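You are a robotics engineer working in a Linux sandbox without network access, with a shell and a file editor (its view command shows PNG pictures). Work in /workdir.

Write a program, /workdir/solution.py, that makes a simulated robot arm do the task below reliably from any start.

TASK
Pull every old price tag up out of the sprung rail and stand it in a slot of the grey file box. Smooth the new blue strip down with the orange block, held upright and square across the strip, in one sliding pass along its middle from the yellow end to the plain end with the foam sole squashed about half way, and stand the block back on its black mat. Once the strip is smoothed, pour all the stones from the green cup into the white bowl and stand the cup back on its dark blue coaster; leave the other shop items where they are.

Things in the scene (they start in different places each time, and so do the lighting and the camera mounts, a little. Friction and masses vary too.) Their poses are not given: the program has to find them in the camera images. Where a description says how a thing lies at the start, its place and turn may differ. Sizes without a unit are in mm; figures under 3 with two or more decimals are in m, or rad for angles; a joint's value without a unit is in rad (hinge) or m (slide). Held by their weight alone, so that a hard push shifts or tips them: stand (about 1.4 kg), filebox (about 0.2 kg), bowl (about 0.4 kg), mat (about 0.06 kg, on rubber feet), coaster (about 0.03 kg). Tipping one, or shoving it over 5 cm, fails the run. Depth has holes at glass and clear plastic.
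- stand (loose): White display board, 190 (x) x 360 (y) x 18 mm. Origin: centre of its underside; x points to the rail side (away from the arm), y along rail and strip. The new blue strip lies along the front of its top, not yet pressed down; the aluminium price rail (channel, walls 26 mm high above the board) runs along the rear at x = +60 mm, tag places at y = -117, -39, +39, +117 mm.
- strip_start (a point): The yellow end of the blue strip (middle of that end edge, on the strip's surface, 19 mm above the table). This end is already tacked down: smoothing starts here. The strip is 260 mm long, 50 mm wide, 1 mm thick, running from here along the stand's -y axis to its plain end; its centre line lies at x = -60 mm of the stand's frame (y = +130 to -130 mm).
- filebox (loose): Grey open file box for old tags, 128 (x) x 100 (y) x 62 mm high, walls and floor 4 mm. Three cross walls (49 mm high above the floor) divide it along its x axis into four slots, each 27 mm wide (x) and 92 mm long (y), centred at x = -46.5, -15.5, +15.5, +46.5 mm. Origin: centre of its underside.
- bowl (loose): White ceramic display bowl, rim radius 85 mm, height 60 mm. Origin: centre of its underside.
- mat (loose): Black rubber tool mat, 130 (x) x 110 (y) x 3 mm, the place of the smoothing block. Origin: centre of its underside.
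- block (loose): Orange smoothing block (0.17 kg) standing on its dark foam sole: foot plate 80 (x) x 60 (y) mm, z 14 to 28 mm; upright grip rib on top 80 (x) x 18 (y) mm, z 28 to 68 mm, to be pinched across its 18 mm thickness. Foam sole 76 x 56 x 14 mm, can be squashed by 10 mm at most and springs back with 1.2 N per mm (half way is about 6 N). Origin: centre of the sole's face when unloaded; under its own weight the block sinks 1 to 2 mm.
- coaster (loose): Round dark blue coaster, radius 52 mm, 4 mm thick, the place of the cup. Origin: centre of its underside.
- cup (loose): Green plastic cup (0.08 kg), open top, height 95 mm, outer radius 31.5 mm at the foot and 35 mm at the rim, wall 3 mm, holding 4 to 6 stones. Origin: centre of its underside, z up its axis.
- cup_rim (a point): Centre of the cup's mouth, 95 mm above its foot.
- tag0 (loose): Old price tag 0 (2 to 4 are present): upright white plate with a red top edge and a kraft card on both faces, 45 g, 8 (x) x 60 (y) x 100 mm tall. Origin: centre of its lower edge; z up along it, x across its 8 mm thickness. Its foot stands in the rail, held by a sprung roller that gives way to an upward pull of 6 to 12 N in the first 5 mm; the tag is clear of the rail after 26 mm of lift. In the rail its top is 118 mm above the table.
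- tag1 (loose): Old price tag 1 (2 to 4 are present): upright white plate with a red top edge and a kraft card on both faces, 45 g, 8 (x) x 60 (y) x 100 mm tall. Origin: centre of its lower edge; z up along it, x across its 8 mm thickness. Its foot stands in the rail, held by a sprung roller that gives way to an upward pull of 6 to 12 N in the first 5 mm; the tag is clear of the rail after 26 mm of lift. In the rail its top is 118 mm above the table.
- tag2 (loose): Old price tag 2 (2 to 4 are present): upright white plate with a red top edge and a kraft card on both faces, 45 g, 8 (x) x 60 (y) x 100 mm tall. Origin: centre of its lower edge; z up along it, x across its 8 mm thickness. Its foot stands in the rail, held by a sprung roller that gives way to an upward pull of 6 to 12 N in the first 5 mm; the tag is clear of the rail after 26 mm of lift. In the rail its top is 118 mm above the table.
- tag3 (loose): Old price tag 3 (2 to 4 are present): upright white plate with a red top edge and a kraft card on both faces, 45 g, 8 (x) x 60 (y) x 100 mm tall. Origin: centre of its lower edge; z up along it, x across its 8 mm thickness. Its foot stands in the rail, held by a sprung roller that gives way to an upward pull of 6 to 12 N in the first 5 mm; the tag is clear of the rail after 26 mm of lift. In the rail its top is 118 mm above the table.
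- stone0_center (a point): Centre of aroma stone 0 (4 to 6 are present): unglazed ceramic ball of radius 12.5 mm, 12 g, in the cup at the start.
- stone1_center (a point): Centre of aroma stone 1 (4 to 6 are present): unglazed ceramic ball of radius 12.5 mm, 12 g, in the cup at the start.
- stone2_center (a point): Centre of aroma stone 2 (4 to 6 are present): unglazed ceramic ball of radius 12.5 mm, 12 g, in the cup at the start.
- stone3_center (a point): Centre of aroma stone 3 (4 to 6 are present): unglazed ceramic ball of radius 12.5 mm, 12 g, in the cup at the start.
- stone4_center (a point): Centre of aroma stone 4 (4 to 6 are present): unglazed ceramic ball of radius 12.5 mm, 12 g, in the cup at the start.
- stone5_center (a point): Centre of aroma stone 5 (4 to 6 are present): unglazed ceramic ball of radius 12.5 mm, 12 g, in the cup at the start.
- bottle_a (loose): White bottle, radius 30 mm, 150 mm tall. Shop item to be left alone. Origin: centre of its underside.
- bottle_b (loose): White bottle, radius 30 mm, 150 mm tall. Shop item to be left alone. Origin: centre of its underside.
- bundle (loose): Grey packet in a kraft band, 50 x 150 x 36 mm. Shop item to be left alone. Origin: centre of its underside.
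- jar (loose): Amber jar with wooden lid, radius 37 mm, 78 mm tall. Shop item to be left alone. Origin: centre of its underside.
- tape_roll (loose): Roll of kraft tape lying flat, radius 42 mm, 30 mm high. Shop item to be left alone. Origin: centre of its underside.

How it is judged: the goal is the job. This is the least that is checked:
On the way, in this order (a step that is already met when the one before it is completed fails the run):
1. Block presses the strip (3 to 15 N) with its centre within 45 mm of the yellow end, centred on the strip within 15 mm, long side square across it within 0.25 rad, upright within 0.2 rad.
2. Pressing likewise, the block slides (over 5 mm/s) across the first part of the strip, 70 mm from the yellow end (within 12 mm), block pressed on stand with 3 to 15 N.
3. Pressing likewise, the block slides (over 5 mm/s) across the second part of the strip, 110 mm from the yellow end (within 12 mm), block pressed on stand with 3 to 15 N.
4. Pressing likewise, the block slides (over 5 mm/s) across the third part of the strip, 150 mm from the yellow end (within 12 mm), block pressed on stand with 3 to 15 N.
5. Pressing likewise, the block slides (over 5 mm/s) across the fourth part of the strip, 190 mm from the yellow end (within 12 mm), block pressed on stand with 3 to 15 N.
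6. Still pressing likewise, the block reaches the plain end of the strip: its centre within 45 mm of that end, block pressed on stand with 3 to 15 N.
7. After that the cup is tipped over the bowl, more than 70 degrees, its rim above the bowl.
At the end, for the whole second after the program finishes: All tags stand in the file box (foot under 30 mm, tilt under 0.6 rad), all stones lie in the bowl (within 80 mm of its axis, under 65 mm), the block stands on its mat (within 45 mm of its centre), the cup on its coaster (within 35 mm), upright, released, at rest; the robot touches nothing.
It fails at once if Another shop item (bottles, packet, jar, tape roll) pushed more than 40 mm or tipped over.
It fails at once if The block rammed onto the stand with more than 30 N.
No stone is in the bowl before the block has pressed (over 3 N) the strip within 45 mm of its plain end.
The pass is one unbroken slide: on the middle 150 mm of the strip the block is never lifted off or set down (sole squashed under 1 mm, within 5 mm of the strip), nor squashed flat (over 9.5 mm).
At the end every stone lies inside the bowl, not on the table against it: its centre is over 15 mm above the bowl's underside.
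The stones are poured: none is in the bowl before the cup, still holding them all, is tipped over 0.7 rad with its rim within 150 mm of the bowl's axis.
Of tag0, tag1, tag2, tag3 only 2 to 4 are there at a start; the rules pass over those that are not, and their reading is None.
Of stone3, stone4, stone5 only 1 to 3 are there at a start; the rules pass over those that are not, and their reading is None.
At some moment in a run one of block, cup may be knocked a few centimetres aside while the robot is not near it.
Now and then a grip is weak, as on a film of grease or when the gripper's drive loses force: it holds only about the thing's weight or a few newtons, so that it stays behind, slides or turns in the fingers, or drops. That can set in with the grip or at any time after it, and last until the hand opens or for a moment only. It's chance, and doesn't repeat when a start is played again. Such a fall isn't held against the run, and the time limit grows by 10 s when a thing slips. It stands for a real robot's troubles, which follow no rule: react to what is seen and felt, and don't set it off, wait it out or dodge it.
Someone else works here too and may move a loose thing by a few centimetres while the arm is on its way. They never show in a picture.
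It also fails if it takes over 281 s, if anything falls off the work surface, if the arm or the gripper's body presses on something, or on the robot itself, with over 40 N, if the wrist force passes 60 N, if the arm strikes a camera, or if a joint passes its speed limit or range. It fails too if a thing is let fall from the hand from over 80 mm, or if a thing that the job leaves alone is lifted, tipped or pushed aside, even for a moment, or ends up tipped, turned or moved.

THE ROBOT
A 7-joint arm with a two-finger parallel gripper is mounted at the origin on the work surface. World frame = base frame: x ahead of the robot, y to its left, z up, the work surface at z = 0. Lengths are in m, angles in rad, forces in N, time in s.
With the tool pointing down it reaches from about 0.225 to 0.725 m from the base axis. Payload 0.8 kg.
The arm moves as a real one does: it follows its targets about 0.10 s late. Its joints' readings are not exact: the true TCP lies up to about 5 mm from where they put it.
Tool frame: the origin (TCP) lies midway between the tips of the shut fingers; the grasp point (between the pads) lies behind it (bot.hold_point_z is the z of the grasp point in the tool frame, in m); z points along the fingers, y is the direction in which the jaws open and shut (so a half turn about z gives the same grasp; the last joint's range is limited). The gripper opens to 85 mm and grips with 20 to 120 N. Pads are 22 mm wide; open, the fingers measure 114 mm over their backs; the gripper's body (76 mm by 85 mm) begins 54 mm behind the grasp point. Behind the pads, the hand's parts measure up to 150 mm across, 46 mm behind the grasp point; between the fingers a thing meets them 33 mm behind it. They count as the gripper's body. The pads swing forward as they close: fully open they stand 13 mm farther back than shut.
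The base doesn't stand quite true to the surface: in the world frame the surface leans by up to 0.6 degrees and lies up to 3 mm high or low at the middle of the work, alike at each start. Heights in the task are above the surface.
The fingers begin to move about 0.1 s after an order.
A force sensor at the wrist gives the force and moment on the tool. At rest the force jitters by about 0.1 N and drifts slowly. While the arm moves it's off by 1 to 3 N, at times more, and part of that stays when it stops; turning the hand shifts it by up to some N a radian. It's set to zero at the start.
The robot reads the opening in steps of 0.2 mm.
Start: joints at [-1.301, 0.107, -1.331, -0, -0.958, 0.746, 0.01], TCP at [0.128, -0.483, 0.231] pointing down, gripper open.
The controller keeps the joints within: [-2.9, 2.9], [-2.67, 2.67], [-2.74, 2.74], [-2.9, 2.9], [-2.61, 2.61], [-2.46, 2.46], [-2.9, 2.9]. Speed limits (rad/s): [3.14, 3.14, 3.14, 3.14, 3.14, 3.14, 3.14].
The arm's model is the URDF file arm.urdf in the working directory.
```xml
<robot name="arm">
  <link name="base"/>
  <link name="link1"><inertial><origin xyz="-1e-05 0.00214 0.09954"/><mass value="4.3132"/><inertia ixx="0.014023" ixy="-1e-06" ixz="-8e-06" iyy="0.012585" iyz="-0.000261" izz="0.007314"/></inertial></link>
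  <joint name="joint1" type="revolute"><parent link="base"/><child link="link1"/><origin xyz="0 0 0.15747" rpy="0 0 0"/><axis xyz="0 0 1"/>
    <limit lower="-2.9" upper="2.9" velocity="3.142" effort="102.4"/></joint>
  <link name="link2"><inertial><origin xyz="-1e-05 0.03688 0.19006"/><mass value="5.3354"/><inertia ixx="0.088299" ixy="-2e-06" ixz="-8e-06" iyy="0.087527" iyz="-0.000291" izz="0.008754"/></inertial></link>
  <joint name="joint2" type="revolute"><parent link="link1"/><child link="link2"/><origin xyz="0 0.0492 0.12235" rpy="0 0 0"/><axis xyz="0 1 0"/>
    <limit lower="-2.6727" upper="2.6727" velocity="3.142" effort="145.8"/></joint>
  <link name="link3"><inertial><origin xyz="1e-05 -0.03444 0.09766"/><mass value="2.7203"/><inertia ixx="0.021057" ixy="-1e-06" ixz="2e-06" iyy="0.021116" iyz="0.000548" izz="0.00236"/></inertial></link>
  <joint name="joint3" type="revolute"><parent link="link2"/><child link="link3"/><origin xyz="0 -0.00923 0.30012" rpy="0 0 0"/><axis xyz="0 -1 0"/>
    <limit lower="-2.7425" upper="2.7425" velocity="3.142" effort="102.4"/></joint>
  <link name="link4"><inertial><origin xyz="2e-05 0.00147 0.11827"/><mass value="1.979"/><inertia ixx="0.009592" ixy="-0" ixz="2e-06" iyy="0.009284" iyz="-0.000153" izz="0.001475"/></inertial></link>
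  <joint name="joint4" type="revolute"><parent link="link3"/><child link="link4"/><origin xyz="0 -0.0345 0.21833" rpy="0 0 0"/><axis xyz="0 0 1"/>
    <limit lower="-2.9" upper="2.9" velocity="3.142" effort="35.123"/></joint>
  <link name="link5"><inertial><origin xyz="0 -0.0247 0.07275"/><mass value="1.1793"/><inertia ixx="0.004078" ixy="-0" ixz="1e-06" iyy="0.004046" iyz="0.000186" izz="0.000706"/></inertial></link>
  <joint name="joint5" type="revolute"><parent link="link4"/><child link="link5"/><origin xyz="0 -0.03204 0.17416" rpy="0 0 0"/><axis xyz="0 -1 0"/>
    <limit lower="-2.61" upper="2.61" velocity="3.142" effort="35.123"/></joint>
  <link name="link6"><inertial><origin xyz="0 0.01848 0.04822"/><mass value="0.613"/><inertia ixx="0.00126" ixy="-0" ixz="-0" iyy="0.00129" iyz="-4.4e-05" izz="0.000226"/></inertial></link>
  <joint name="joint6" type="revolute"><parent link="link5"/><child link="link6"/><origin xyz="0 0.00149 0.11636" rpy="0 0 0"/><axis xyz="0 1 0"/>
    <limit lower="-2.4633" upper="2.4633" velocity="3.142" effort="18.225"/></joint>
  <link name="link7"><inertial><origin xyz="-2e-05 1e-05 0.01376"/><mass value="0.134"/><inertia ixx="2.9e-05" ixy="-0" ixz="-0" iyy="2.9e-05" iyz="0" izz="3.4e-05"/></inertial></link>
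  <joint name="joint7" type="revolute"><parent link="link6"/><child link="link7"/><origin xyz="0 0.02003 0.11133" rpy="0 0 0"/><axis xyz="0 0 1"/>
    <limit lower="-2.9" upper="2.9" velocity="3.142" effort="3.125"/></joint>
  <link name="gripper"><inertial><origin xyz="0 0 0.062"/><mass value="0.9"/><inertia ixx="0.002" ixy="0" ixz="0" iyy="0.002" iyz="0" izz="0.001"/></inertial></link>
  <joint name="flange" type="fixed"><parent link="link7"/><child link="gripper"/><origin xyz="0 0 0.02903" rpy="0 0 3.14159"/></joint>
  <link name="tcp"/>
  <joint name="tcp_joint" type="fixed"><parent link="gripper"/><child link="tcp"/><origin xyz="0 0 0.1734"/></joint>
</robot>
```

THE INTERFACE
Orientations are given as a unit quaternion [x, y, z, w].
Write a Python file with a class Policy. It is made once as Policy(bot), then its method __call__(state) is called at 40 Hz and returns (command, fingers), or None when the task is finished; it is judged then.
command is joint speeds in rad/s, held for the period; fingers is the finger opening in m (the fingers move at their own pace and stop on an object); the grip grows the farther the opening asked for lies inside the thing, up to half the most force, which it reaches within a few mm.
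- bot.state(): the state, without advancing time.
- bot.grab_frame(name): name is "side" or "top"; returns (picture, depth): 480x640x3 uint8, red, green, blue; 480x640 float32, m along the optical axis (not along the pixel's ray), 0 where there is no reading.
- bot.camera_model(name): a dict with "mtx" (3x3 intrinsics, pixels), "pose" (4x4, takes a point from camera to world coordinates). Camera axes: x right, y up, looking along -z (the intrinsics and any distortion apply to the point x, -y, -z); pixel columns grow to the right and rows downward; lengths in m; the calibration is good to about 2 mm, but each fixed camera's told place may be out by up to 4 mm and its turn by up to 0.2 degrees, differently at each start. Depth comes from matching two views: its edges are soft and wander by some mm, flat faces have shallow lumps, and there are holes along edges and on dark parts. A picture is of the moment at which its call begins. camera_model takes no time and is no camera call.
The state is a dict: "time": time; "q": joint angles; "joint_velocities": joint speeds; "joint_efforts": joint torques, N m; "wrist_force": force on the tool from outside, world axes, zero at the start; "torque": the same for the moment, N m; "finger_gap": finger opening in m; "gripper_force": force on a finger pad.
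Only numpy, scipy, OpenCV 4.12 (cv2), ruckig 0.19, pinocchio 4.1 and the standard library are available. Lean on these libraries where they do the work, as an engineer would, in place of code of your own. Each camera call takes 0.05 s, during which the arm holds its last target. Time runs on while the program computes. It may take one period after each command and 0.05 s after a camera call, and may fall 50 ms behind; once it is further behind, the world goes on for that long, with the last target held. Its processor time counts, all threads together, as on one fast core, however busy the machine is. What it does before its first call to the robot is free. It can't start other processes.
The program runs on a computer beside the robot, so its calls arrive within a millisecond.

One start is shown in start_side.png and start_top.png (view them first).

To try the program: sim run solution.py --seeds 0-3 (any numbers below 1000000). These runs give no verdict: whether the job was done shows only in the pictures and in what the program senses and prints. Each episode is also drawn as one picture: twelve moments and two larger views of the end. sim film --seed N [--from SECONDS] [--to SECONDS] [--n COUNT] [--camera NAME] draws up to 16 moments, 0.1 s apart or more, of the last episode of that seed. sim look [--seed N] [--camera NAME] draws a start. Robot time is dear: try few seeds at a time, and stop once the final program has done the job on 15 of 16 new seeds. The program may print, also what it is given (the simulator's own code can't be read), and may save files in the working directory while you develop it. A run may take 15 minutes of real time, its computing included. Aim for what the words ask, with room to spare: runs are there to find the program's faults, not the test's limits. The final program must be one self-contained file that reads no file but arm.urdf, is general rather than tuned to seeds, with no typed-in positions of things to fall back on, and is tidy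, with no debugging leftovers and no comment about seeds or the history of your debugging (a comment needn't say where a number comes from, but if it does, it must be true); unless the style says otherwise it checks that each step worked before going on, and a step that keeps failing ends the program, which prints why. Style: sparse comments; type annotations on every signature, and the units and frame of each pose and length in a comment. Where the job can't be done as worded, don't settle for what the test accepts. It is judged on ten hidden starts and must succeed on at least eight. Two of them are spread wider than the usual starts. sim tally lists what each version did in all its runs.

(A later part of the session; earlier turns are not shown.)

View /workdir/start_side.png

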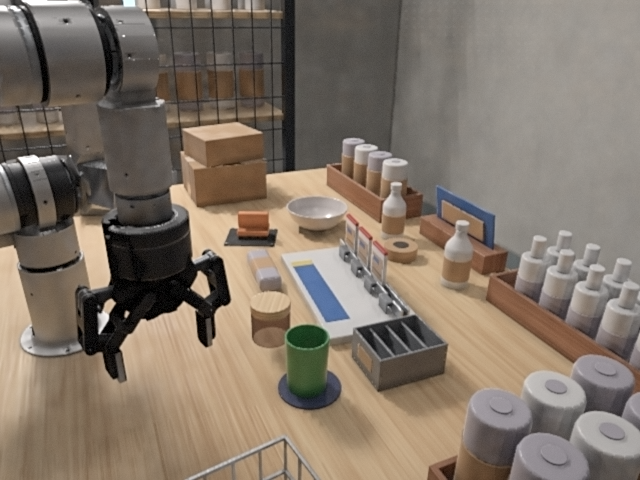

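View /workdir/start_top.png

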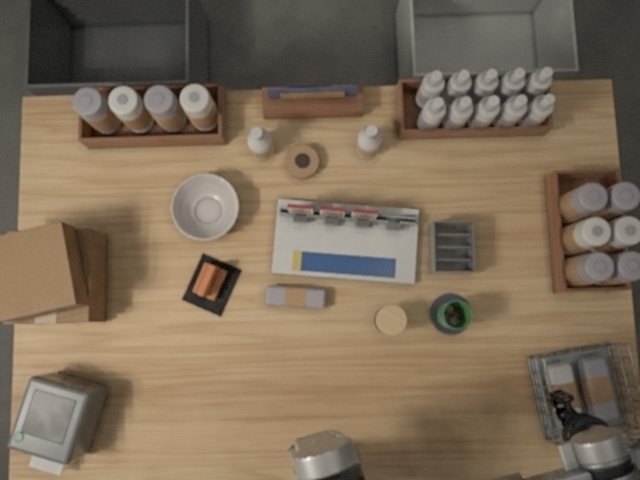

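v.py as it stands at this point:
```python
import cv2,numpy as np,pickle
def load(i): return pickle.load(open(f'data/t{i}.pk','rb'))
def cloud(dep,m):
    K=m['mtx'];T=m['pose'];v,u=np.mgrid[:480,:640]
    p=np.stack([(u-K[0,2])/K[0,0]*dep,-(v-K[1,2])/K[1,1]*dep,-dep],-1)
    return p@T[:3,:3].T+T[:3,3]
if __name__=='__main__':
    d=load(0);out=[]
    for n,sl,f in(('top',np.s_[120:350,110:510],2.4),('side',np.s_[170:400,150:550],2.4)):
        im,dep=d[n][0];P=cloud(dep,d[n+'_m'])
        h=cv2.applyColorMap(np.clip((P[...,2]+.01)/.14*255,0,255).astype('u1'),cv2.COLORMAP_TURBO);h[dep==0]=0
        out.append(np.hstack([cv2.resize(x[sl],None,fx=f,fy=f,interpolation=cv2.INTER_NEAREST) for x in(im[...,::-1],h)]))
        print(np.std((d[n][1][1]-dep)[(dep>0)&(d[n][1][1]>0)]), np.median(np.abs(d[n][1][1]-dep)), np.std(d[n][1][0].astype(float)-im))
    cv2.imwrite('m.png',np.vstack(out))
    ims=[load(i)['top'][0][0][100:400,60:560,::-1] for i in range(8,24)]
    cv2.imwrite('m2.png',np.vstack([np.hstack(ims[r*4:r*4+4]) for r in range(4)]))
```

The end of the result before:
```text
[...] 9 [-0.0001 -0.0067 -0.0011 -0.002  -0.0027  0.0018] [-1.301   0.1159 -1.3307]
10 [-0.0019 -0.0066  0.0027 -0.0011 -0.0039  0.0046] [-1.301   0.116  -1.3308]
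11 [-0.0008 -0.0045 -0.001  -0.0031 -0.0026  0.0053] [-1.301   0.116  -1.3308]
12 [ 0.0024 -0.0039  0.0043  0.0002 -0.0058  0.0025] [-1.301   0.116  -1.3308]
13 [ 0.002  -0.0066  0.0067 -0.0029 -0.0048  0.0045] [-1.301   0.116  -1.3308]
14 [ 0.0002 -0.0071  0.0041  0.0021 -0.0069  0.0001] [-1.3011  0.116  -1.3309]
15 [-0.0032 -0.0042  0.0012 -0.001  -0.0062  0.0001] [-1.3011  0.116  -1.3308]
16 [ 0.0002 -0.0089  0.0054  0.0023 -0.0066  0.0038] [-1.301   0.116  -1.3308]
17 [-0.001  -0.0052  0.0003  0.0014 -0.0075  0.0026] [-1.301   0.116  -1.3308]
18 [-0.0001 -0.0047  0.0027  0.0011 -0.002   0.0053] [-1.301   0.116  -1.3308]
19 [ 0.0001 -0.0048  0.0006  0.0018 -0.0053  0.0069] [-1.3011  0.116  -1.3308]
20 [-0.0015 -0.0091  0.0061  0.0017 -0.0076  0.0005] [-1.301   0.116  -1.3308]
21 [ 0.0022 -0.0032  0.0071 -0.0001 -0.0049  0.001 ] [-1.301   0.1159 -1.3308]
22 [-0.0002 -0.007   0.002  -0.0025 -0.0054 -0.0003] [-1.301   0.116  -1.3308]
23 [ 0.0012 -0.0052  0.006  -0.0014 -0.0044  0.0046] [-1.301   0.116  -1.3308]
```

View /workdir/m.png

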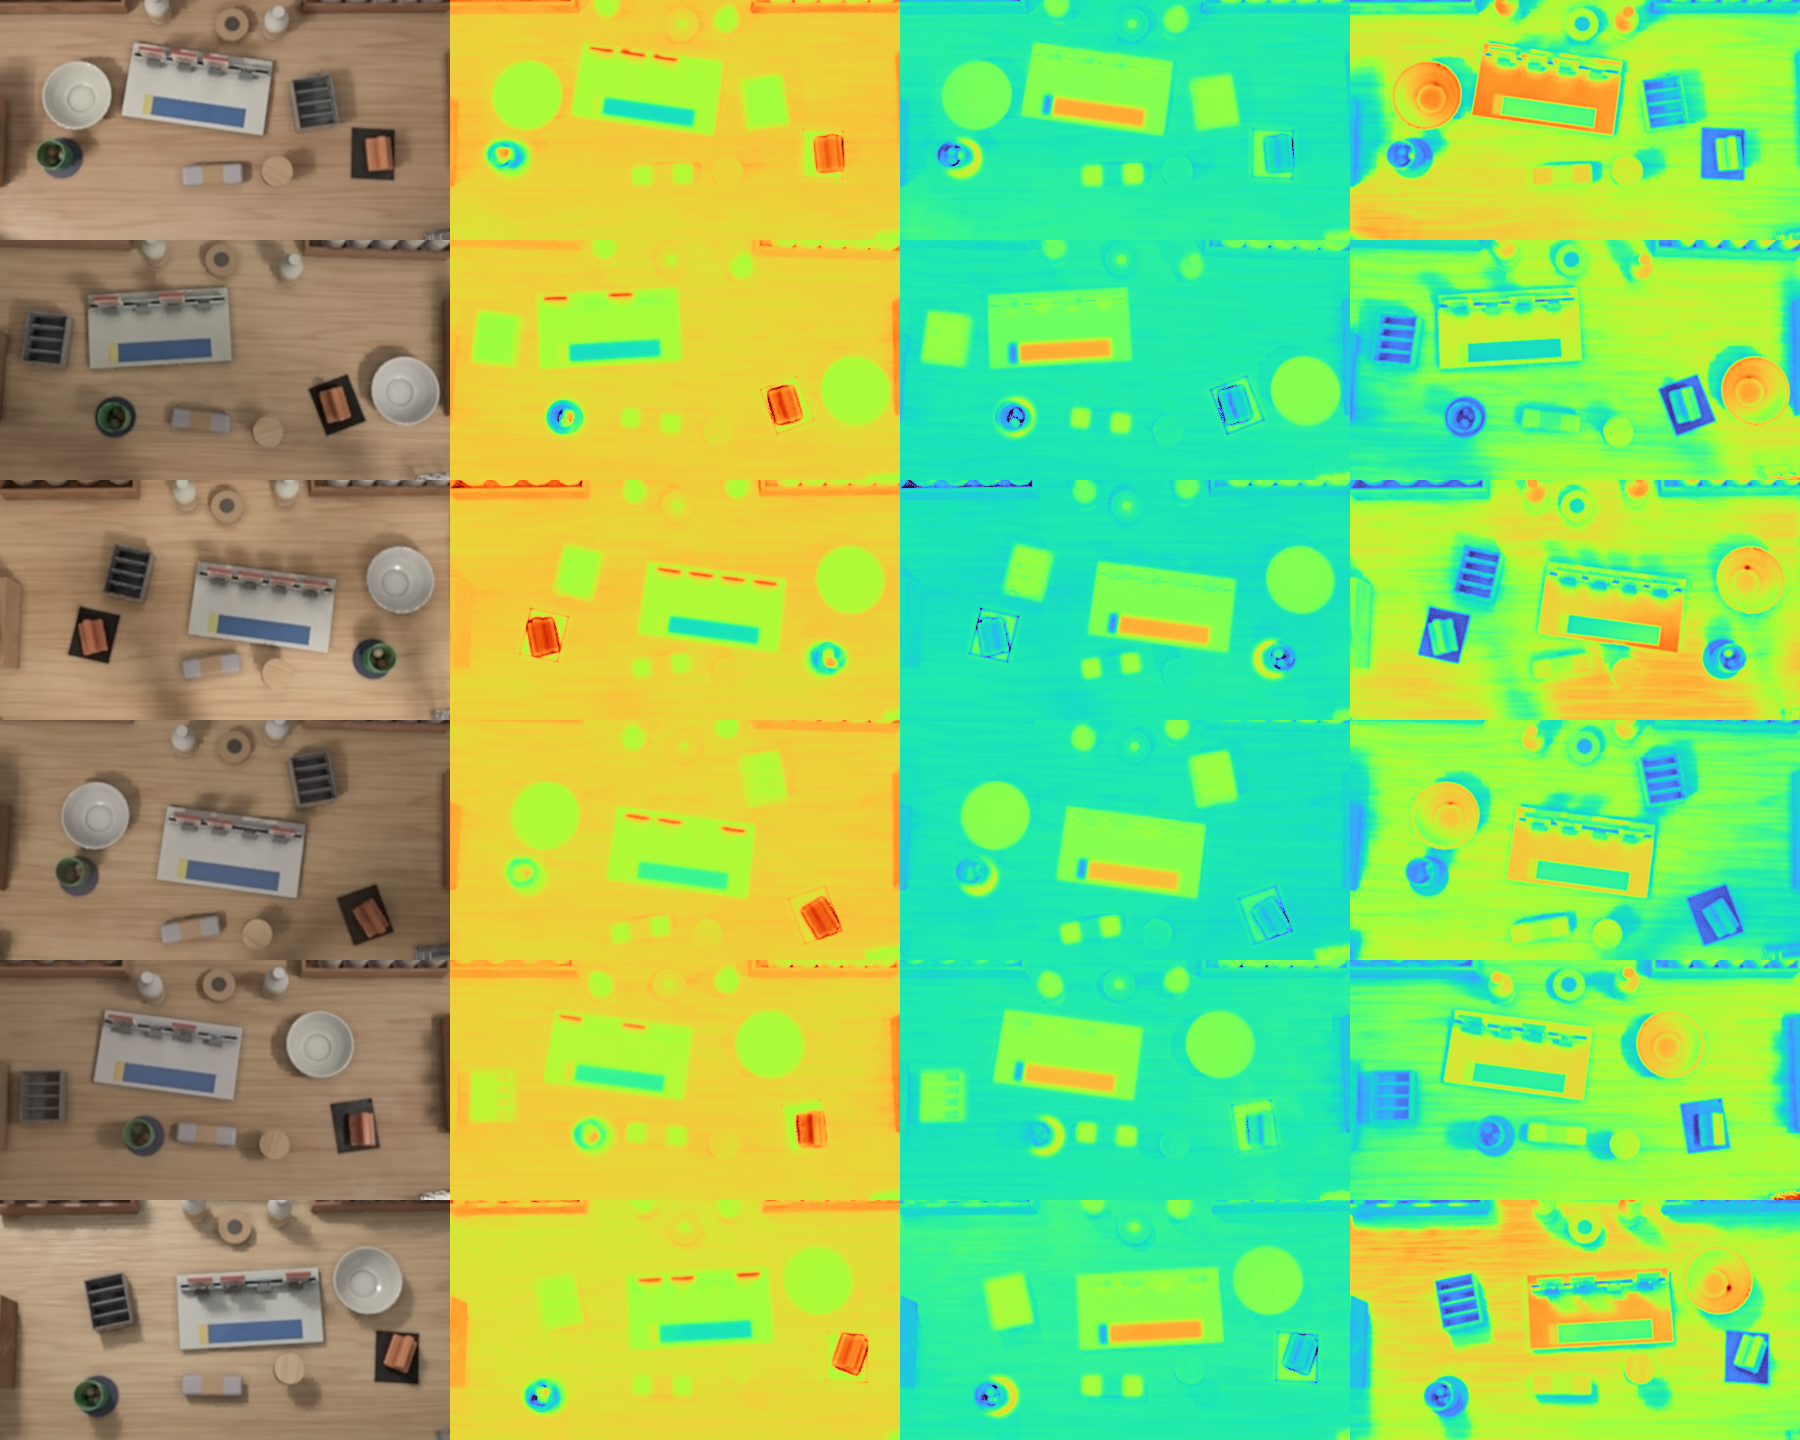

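```bash
cd /workdir; mkdir -p src; cat > src/a.py <<'E'
"""Shop display job: file the old tags, smooth the new strip, pour the stones.

Lengths are in m, angles in rad, forces in N. A pose is a 4x4 matrix in the world frame unless a
comment says otherwise; a "height" is measured from the table's surface, which leans a little.
"""
from __future__ import annotations

import itertools
from dataclasses import dataclass
from typing import Any, Callable, Generator, Iterator, Optional, Sequence

import cv2
import numpy as np
import pinocchio as pin
import ruckig
from scipy import ndimage
from scipy.interpolate import CubicSpline
from scipy.optimize import least_squares
from scipy.spatial.transform import Rotation

cv2.setNumThreads(1)

Array = np.ndarray
Command = tuple[Array, float]  # joint speeds (rad/s), finger opening (m)
Steps = Generator[Command, None, Any]
Path = Callable[[float], Array]  # share of the way, 0..1 -> TCP pose (m, world)

DT = 0.025  # s
UP = np.array([0.0, 0.0, 1.0])


class Failure(Exception):
    """A step cannot be completed."""


# ---------------------------------------------------------------- geometry

def shift(x: float = 0.0, y: float = 0.0, z: float = 0.0) -> Array:
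    """Translation by x, y, z (m, in the frame it is applied in)."""
    pose = np.eye(4)
    pose[:3, 3] = x, y, z
    return pose


def turn(axis: str, angle: float) -> Array:
    """Rotation by angle (rad) about the x, y or z axis of the frame it is applied in."""
    pose = np.eye(4)
    pose[:3, :3] = pin.utils.rotate(axis, float(angle))
    return pose


def apply(pose: Array, points: Array) -> Array:
    """Points (m) of the pose's own frame, in its parent frame."""
    return points @ pose[:3, :3].T + pose[:3, 3]


def wrap(angle: float) -> float:
    return (angle + np.pi) % (2 * np.pi) - np.pi


def heading(vector: Array) -> float:
    """Direction (rad) of a vector about the z axis."""
    return float(np.arctan2(vector[1], vector[0]))


def apart(a: Array, b: Array) -> float:
    """Horizontal distance (m) between two poses."""
    return float(np.linalg.norm(a[:2, 3] - b[:2, 3]))


def rectangle(length: float, width: float, z: float) -> Array:
    """Corners (m, a thing's own frame) of a centred, level rectangle."""
    return np.array([[i * length / 2, j * width / 2, z] for i, j in ((1, 1), (-1, 1), (-1, -1), (1, -1))])


def circle(radius: float, z: float) -> Array:
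    """Points (m, a thing's own frame) on a centred, level circle."""
    angles = np.linspace(0, 2 * np.pi, 32, endpoint=False)
    return np.c_[radius * np.cos(angles), radius * np.sin(angles), np.full(32, z)]


@dataclass(frozen=True)
class Shape:
    name: str
    hull: Array  # m, own frame: the points that span the outline seen from above
    round: bool


STAND = Shape("stand", np.r_[rectangle(0.19, 0.36, 0.0), rectangle(0.19, 0.36, 0.018)], False)
STRIP = Shape("strip", rectangle(0.05, 0.26, 0.019), False)
BOX = Shape("file box", np.r_[rectangle(0.128, 0.1, 0.0), rectangle(0.128, 0.1, 0.062)], False)
BOWL = Shape("bowl", np.r_[circle(0.035, 0.0), circle(0.085, 0.06)], True)
MAT = Shape("mat", rectangle(0.13, 0.11, 0.003), False)
BLOCK = Shape("block", np.r_[rectangle(0.08, 0.06, 0.016), rectangle(0.08, 0.06, 0.03),
                             rectangle(0.08, 0.018, 0.07)], False)
COASTER = Shape("coaster", circle(0.052, 0.004), True)
CUP = Shape("cup", np.r_[circle(0.0315, 0.004), circle(0.035, 0.099)], True)

# m, stand frame
STRIP_X, STRIP_Z, STRIP_HALF = -0.06, 0.019, 0.13
RAIL_X, RAIL_Z, RAIL_PLACES = 0.06, 0.018, (-0.117, -0.039, 0.039, 0.117)
# m, file box frame
SLOTS, BOX_FLOOR = (-0.0465, -0.0155, 0.0155, 0.0465), 0.004
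# m, each thing's own frame
TAG_HEIGHT, CUP_HEIGHT, CUP_RADIUS, BOWL_HEIGHT = 0.1, 0.095, 0.035, 0.06
MAT_TOP, COASTER_TOP = 0.003, 0.004


# ---------------------------------------------------------------- vision

class Grid:
    """Square cells over the arm's workspace; rows run along world x, columns along world y."""

    LOW, HIGH = np.array([-0.1, -0.85]), np.array([0.95, 0.85])  # m, world

    def __init__(self, cell: float) -> None:
        self.cell = cell  # m
        self.shape = tuple(np.round((self.HIGH - self.LOW) / cell).astype(int))

    def index(self, points: Array) -> tuple[Array, Array]:
        """Cells of points (m, world); those outside fall on the border."""
        cells = np.round((points[..., :2] - self.LOW) / self.cell).astype(int)
        cells = np.clip(cells, 0, np.array(self.shape) - 1)
        return cells[..., 0], cells[..., 1]


class Camera:
    def __init__(self, bot: Any, name: str) -> None:
        model = bot.camera_model(name)
        self.bot, self.name = bot, name
        self.mtx = np.array(model["mtx"])  # pixels
        self.pose = np.array(model["pose"]) @ turn("x", np.pi)  # m, camera (y down, z ahead) to world
        rows, cols = np.mgrid[:480, :640]
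        pixels = np.dstack([cols, rows, np.ones_like(rows)])
        self.rays = (pixels @ (self.pose[:3, :3] @ np.linalg.inv(self.mtx)).T).astype(np.float32)
        self.table = np.eye(4)  # m, world: the surface as this camera sees it, z along its normal
        self.wood = np.zeros(2)  # the table's log(red / green) and log(blue / green)
        self._fit_table(self.look(4))

    def _fit_table(self, view: View) -> None:
        points = view.points[::3, ::3]
        reach = np.hypot(points[..., 0], points[..., 1])
        on = (points[..., 0] > 0.15) & (reach < 0.75) & (np.abs(points[..., 2]) < 0.02)
        points = points[on].astype(float)
        terms = np.c_[points[:, :2], np.ones(len(points))]
        keep = np.ones(len(points), bool)
        for band in (0.01, 0.007, 0.005, 0.005):  # m
            plane = np.linalg.lstsq(terms[keep], points[keep, 2], rcond=None)[0]
            keep = np.abs(terms @ plane - points[:, 2]) < band
        self.table = shift(z=plane[2]) @ turn("x", plane[1]) @ turn("y", -plane[0])
        self.wood = np.array([np.median(c[::3, ::3][on]) for c in (view.red, view.blue)])

    def look(self, frames: int) -> View:
        shots = [self.bot.grab_frame(self.name) for _ in range(frames)]
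        picture = sum(shot[0].astype(np.float32) for shot in shots) / frames
        readings = sum((shot[1] > 0).astype(np.float32) for shot in shots)
        return View(self, picture, sum(shot[1] for shot in shots) / np.maximum(readings, 1))

    def project(self, points: Array) -> Array:
        """Pixels (column, row) of points (m, world)."""
        pixels = (points - self.pose[:3, 3]) @ self.pose[:3, :3] @ self.mtx.T
        return pixels[:, :2] / pixels[:, 2:]

    def on_table(self, x: float, y: float, yaw: float) -> Array:
        """Pose (world) of a thing that stands at x, y (m, table frame), turned by yaw."""
        return self.table @ shift(x, y) @ turn("z", yaw)


class View:
    """One picture, with colours taken relative to the table's so that the lighting drops out."""

    def __init__(self, camera: Camera, picture: Array, depth: Array) -> None:
        self.camera, self.depth = camera, depth  # m
        self.valid = depth > 0
        self.points = camera.rays * depth[..., None] + camera.pose[:3, 3].astype(np.float32)  # m, world
        normal = camera.table[:3, 2].astype(np.float32)
        self.height = self.points @ normal - np.float32(normal @ camera.table[:3, 3])  # m
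        self.height[~self.valid] = np.nan
        r, g, b = cv2.split(cv2.log(picture + np.float32(4)))
        self.red, self.blue = r - g - np.float32(camera.wood[0]), b - g - np.float32(camera.wood[1])
        self.light = picture[..., 1]
        self.is_wood = (np.abs(self.red - self.blue) < 0.2) & (np.abs(self.red + self.blue) < 0.2)
        self.is_green = (self.red + self.blue < -0.38) & (self.red < -0.3)
        self.is_blue = (self.blue > 0.42) & (self.red < -0.25)
        self.is_red = self.red > 0.22
        self.is_grey = (self.blue - self.red > 0.2) & ~self.is_green & ~self.is_blue

    def between(self, low: float, high: float) -> Array:
        """Pixels whose height lies between low and high (m)."""
        return (self.height > low) & (self.height < high)

    def masks(self, shape: Shape) -> tuple[Array, Array]:
        """Pixels that look like the shape, and pixels of whatever may be hiding it."""
        def grown(mask: Array, size: int) -> Array:
            return cv2.dilate(mask.astype(np.uint8), np.ones((size, size), np.uint8)) > 0

        def closed(mask: Array, size: int) -> Array:
            return ~grown(~grown(mask, size), size)

        tall = self.height > 0.125
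        low = ~(self.height > 0.03)
        wood_light = np.median(self.light[::4, ::4][self.is_wood[::4, ::4]])
        if shape is STRIP:
            yellow = (self.blue < -0.08) & (self.red < -0.06)
            return closed((self.is_blue | yellow) & low & ~(self.height < 0.009), 5), tall
        if shape is BOX:
            walls = grown(closed(self.between(0.035, 0.072), 13), 7)
            return self.is_grey & walls, grown(self.height > 0.078, 3)
        if shape is BOWL:
            return closed(self.is_grey & (self.light > 0.65 * wood_light) & ~tall, 3), tall
        if shape is BLOCK:
            return closed(self.is_red & grown(self.between(0.018, 0.09), 5), 3), tall
        if shape is CUP:
            return closed(self.is_green & ~tall, 21), tall
        above = grown(self.height > 0.018, 3)
        if shape is MAT:
            return (self.light < 0.45 * wood_light) & (self.blue < 0.36) & ~self.is_wood & ~above, above
        return (self.blue > 0.25) & (self.light < 0.75 * wood_light) & ~above, above

    def locate(self, shape: Shape) -> Optional[Array]:
        """Pose (m, world) of the shape on the table, up to its symmetry; None if it is not seen."""
        own, hidden = self.masks(shape)
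        guess, score = self._search(shape, own, hidden)
        if score < 0.2:
            return None
        return self._fit_outline(shape, guess, own, hidden)

    def _search(self, shape: Shape, own: Array, hidden: Array) -> tuple[Array, float]:
        """Best x, y (m, table frame) and yaw of the shape's footprint in the mask, and its score."""
        cell, low, size = 0.005, np.array([0.05, -0.68]), (150, 272)  # m, table frame; cells
        z = float(np.mean(shape.hull[:, 2]))
        corners = np.array([[0, 0], [1, 0], [1, 1], [0, 1]]) * np.array(size)
        pixels = self.camera.project(apply(self.camera.table, np.c_[low + corners * cell, np.full(4, z)]))
        warp = cv2.getPerspectiveTransform(np.float32(pixels), np.float32(corners))
        plan = cv2.warpPerspective(np.where(own, 1, np.where(hidden, 0.4, 0)).astype(np.float32), warp, size)
        half = int(np.linalg.norm(shape.hull[:, :2], axis=1).max() / cell) + 4
        plan = cv2.copyMakeBorder(plan, half, half, half, half, cv2.BORDER_CONSTANT)
        best, best_score = np.zeros(3), -1.0
        for yaw in [0.0] if shape.round else np.arange(-np.pi / 2, np.pi / 2, np.pi / 18):
            outline = apply(turn("z", yaw), shape.hull)[:, :2] / cell + half
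            inside = np.zeros((2 * half + 1, 2 * half + 1), np.float32)
            cv2.fillConvexPoly(inside, cv2.convexHull(np.round(outline).astype(np.int32)), 1.0)
            border = cv2.dilate(inside, np.ones((7, 7), np.uint8)) - inside
            template = inside / inside.sum() - 0.7 * border / border.sum()
            _, score, _, at = cv2.minMaxLoc(cv2.matchTemplate(plan, template, cv2.TM_CCORR))
            if score > best_score:
                best, best_score = np.r_[low + np.array(at) * cell, yaw], score
        return best, best_score

    def _fit_outline(self, shape: Shape, guess: Array, own: Array, hidden: Array) -> Optional[Array]:
        """Refine x, y (m, table frame) and yaw until the shape's outline lies on the mask's edge."""
        rest = ~own & ~hidden
        edge = np.concatenate([
            np.argwhere((own[1:] & rest[:-1]) | (rest[1:] & own[:-1])) + [0.5, 0.0],
            np.argwhere((own[:, 1:] & rest[:, :-1]) | (rest[:, 1:] & own[:, :-1])) + [0.0, 0.5]])[:, ::-1]

        def outside(params: Array, pixels: Array) -> Array:
            yaw = 0.0 if shape.round else params[2]
            corners = self.camera.project(apply(self.camera.on_table(params[0], params[1], yaw), shape.hull))
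            corners = corners[cv2.convexHull(np.float32(corners), returnPoints=False)[:, 0]]
            sides = np.roll(corners, -1, axis=0) - corners
            normals = np.c_[sides[:, 1], -sides[:, 0]] / np.linalg.norm(sides, axis=1)[:, None]
            return (pixels @ normals.T - np.sum(corners * normals, axis=1)).max(axis=1) - params[3]

        def residuals(params: Array, pixels: Array) -> Array:
            return np.r_[outside(params, pixels), 3 * params[3], 0.01 * (params[2] - guess[2])]

        params = np.r_[guess, 0.0]  # the last one is how far blur swells the mask, in pixels
        for band in (5.0, 2.5):  # pixels
            near = edge[np.abs(outside(params, edge)) < band]
            if len(near) < 25:
                return None
            params = least_squares(residuals, params, args=(near,), loss="cauchy", f_scale=0.7,
                                   x_scale=[0.002, 0.002, 0.03, 1.0], max_nfev=15).x
        if np.mean(np.abs(outside(params, near)) < 1.2) < 0.55:
            return None
        return self.camera.on_table(params[0], params[1], 0.0 if shape.round else params[2])

    def locate_stand(self) -> Optional[Array]:
        """Pose (m, world) of the stand, from its strip and the strip's yellow end."""
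        strip = self.locate(STRIP)
        if strip is None:
            return None
        ends = self.camera.project(apply(strip, np.array([[0, 0.12, STRIP_Z], [0, -0.12, STRIP_Z]])))
        first, second = (self.blue[int(round(row)), int(round(col))] for col, row in ends)
        return strip @ turn("z", 0.0 if first < second else np.pi) @ shift(x=-STRIP_X)

    def cloud(self, mask: Array, frame: Array) -> Array:
        """Points of the masked pixels (m, in the given frame)."""
        return apply(np.linalg.inv(frame), self.points[mask & self.valid])

    def at_height(self, mask: Array, frame: Array, z: float) -> Array:
        """Where the masked pixels' rays cross the level z of the given frame (m, in that frame)."""
        eye = apply(np.linalg.inv(frame), self.camera.pose[:3, 3])
        rays = self.camera.rays[mask] @ frame[:3, :3]
        return eye + rays * ((z - eye[2]) / rays[:, 2:])

    def rail_tags(self, stand: Array) -> list[Array]:
        """Poses (m, world) of the tags in the rail, from their red top edges."""
        red = self.at_height((self.red > 0.1) & ~(self.height < 0.06), stand, RAIL_Z + TAG_HEIGHT)
        tags = []
        for y in RAIL_PLACES:
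            edge = red[(np.abs(red[:, 0] - RAIL_X) < 0.015) & (np.abs(red[:, 1] - y) < 0.038)]
            if len(edge) > 15:
                tags.append(stand @ shift(RAIL_X, np.mean(np.percentile(edge[:, 1], [5, 95])), RAIL_Z))
        return tags
E
cat > pt.py <<'E'
import sys,time;sys.path.insert(0,'src')
from a import *
from v import load
np.set_printoptions(precision=4,suppress=True,linewidth=170)
class Bot:
    def __init__(s,d): s.d=d;s.k=0
    def camera_model(s,n): return s.d[n+'_m']
    def grab_frame(s,n): s.k+=1; return s.d[n][s.k%3]
if __name__=='__main__':
  ims=[]
  for i in range(24):
    d=load(i);c=Camera(Bot(d),'top');t=time.time();v=c.look(3);ts=[time.time()-t]
    im=cv2.resize(d['top'][0][0][...,::-1],None,fx=2,fy=2,interpolation=cv2.INTER_CUBIC)
    o=[]
    for s in(STRIP,BOX,BOWL,MAT,BLOCK,COASTER,CUP):
        t=time.time();p=v.locate(s);ts.append(time.time()-t)
        o.append(v._search(s,*v.masks(s))[1])
        if p is None: print(i,s.name,'missing');continue
        h=cv2.convexHull(np.int32((c.project(apply(p,s.hull))*2+.5)*16));cv2.polylines(im,[h],True,(0,255,255),1,cv2.LINE_AA,4)
    st=v.locate_stand();tg=v.rail_tags(st)
    print(i,np.array(o).round(2),st[:2,3],round(heading(st[:,0]),2),np.array([(np.linalg.inv(st)@t)[1,3] for t in tg]))
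    ims.append(im[260:740,160:1120])
  print(np.array(ts))
  for k in range(3): cv2.imwrite(f'm{k}.png',np.vstack([np.hstack(ims[k*8+r*2:k*8+r*2+2]) for r in range(4)]))
E
python3 pt.py
```

View /workdir/m1.png

```text
0 [0.78 0.91 0.96 0.42 0.45 0.43 0.82] [0.6125 0.0623] -0.15 [-0.0396  0.039   0.1142]
1 mat missing
1 [0.8  0.9  0.97 0.42 0.53 0.47 0.81] [0.6095 0.0412] -0.12 [-0.0383  0.039   0.1161]
2 mat missing
2 [0.8  0.92 0.95 0.48 0.83 0.49 0.79] [0.5887 0.1191] 0.13 [-0.1166 -0.0394  0.037   0.1141]
3 mat missing
3 [0.66 0.91 0.93 0.48 0.86 0.44 0.85] [ 0.4021 -0.0016] -3.11 []
4 mat missing
4 [0.77 0.92 0.95 0.48 0.82 0.44 0.86] [ 0.4943 -0.0508] -0.13 [-0.1167 -0.0398  0.0371  0.1152]
5 mat missing
5 [0.63 0.78 0.95 0.42 0.48 0.3  0.6 ] [0.4699 0.0078] -0.04 [-0.1192 -0.0392  0.0364  0.1145]
6 mat missing
6 [0.65 0.89 0.94 0.46 0.88 0.43 0.82] [0.4367 0.0499] 3.07 []
7 mat missing
7 [0.72 0.91 0.95 0.46 0.63 0.4  0.9 ] [0.5939 0.1005] -0.08 [-0.1168 -0.0399  0.0386  0.116 ]
8 mat missing
8 [0.72 0.9  0.96 0.48 0.69 0.32 0.9 ] [0.6064 0.1564] 0.08 [-0.0401  0.1153]
9 [0.71 0.79 0.95 0.39 0.68 0.36 0.82] [ 0.5908 -0.0112] 0.08 [-0.1172 -0.0401  0.1162]
10 mat missing
10 [0.8  0.9  0.96 0.5  0.86 0.44 0.87] [ 0.51   -0.0806] -0.14 [-0.1183 -0.0401  0.0374  0.1163]
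11 mat missing
11 cup missing
11 [0.73 0.95 0.97 0.49 0.85 0.4  0.33] [ 0.4765 -0.0289] -0.11 [-0.1172  0.037   0.1157]
12 mat missing
12 [0.74 0.92 0.95 0.39 0.49 0.42 0.83] [0.6321 0.0353] -0.1 [-0.1168  0.1151]
13 mat missing
13 block missing
13 [0.66 0.8  0.95 0.32 0.3  0.37 0.75] [0.516 0.062] -0.07 [-0.1166 -0.0392  0.0386]
14 mat missing
14 [0.71 0.92 0.96 0.49 0.88 0.42 0.88] [ 0.5663 -0.109 ] 0.11 [-0.115  -0.0377  0.0393  0.1164]
15 mat missing
15 cup missing
15 [0.6  0.6  0.95 0.31 0.84 0.3  0.34] [ 0.5696 -0.007 ] -0.14 [0.0357 0.1125]
16 mat missing
16 [0.73 0.93 0.95 0.44 0.64 0.42 0.82] [0.607  0.0209] -0.05 [-0.0394  0.1162]
17 mat missing
17 [0.66 0.62 0.95 0.31 0.68 0.32 0.8 ] [ 0.6139 -0.0162] -0.04 [-0.1187  0.0388  0.1145]
18 mat missing
18 [0.78 0.93 0.95 0.5  0.88 0.37 0.86] [ 0.5666 -0.0784] -0.13 [-0.1169 -0.0394  0.0386  0.1163]
19 [0.69 0.69 0.96 0.36 0.5  0.43 0.37] [0.4811 0.1285] 3.01 []
20 mat missing
20 block missing
20 [0.75 0.65 0.95 0.36 0.3  0.44 0.84] [0.5817 0.0839] 0.01 [-0.0389  0.0381]
21 mat missing
21 [0.65 0.6  0.94 0.35 0.45 0.42 0.82] [0.536  0.0378] -0.13 [-0.1177 -0.0387  0.0372  0.1147]
22 mat missing
22 [0.75 0.94 0.96 0.44 0.87 0.48 0.7 ] [0.4986 0.0499] -0.12 [-0.1172 -0.0395  0.0391]
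23 mat missing
23 [0.71 0.89 0.93 0.48 0.81 0.45 0.86] [ 0.5547 -0.0485] 0.04 [-0.1174  0.0377  0.1157]
[0.0098 0.0261 0.0286 0.0153 0.0172 0.0256 0.0141 0.0132]
```

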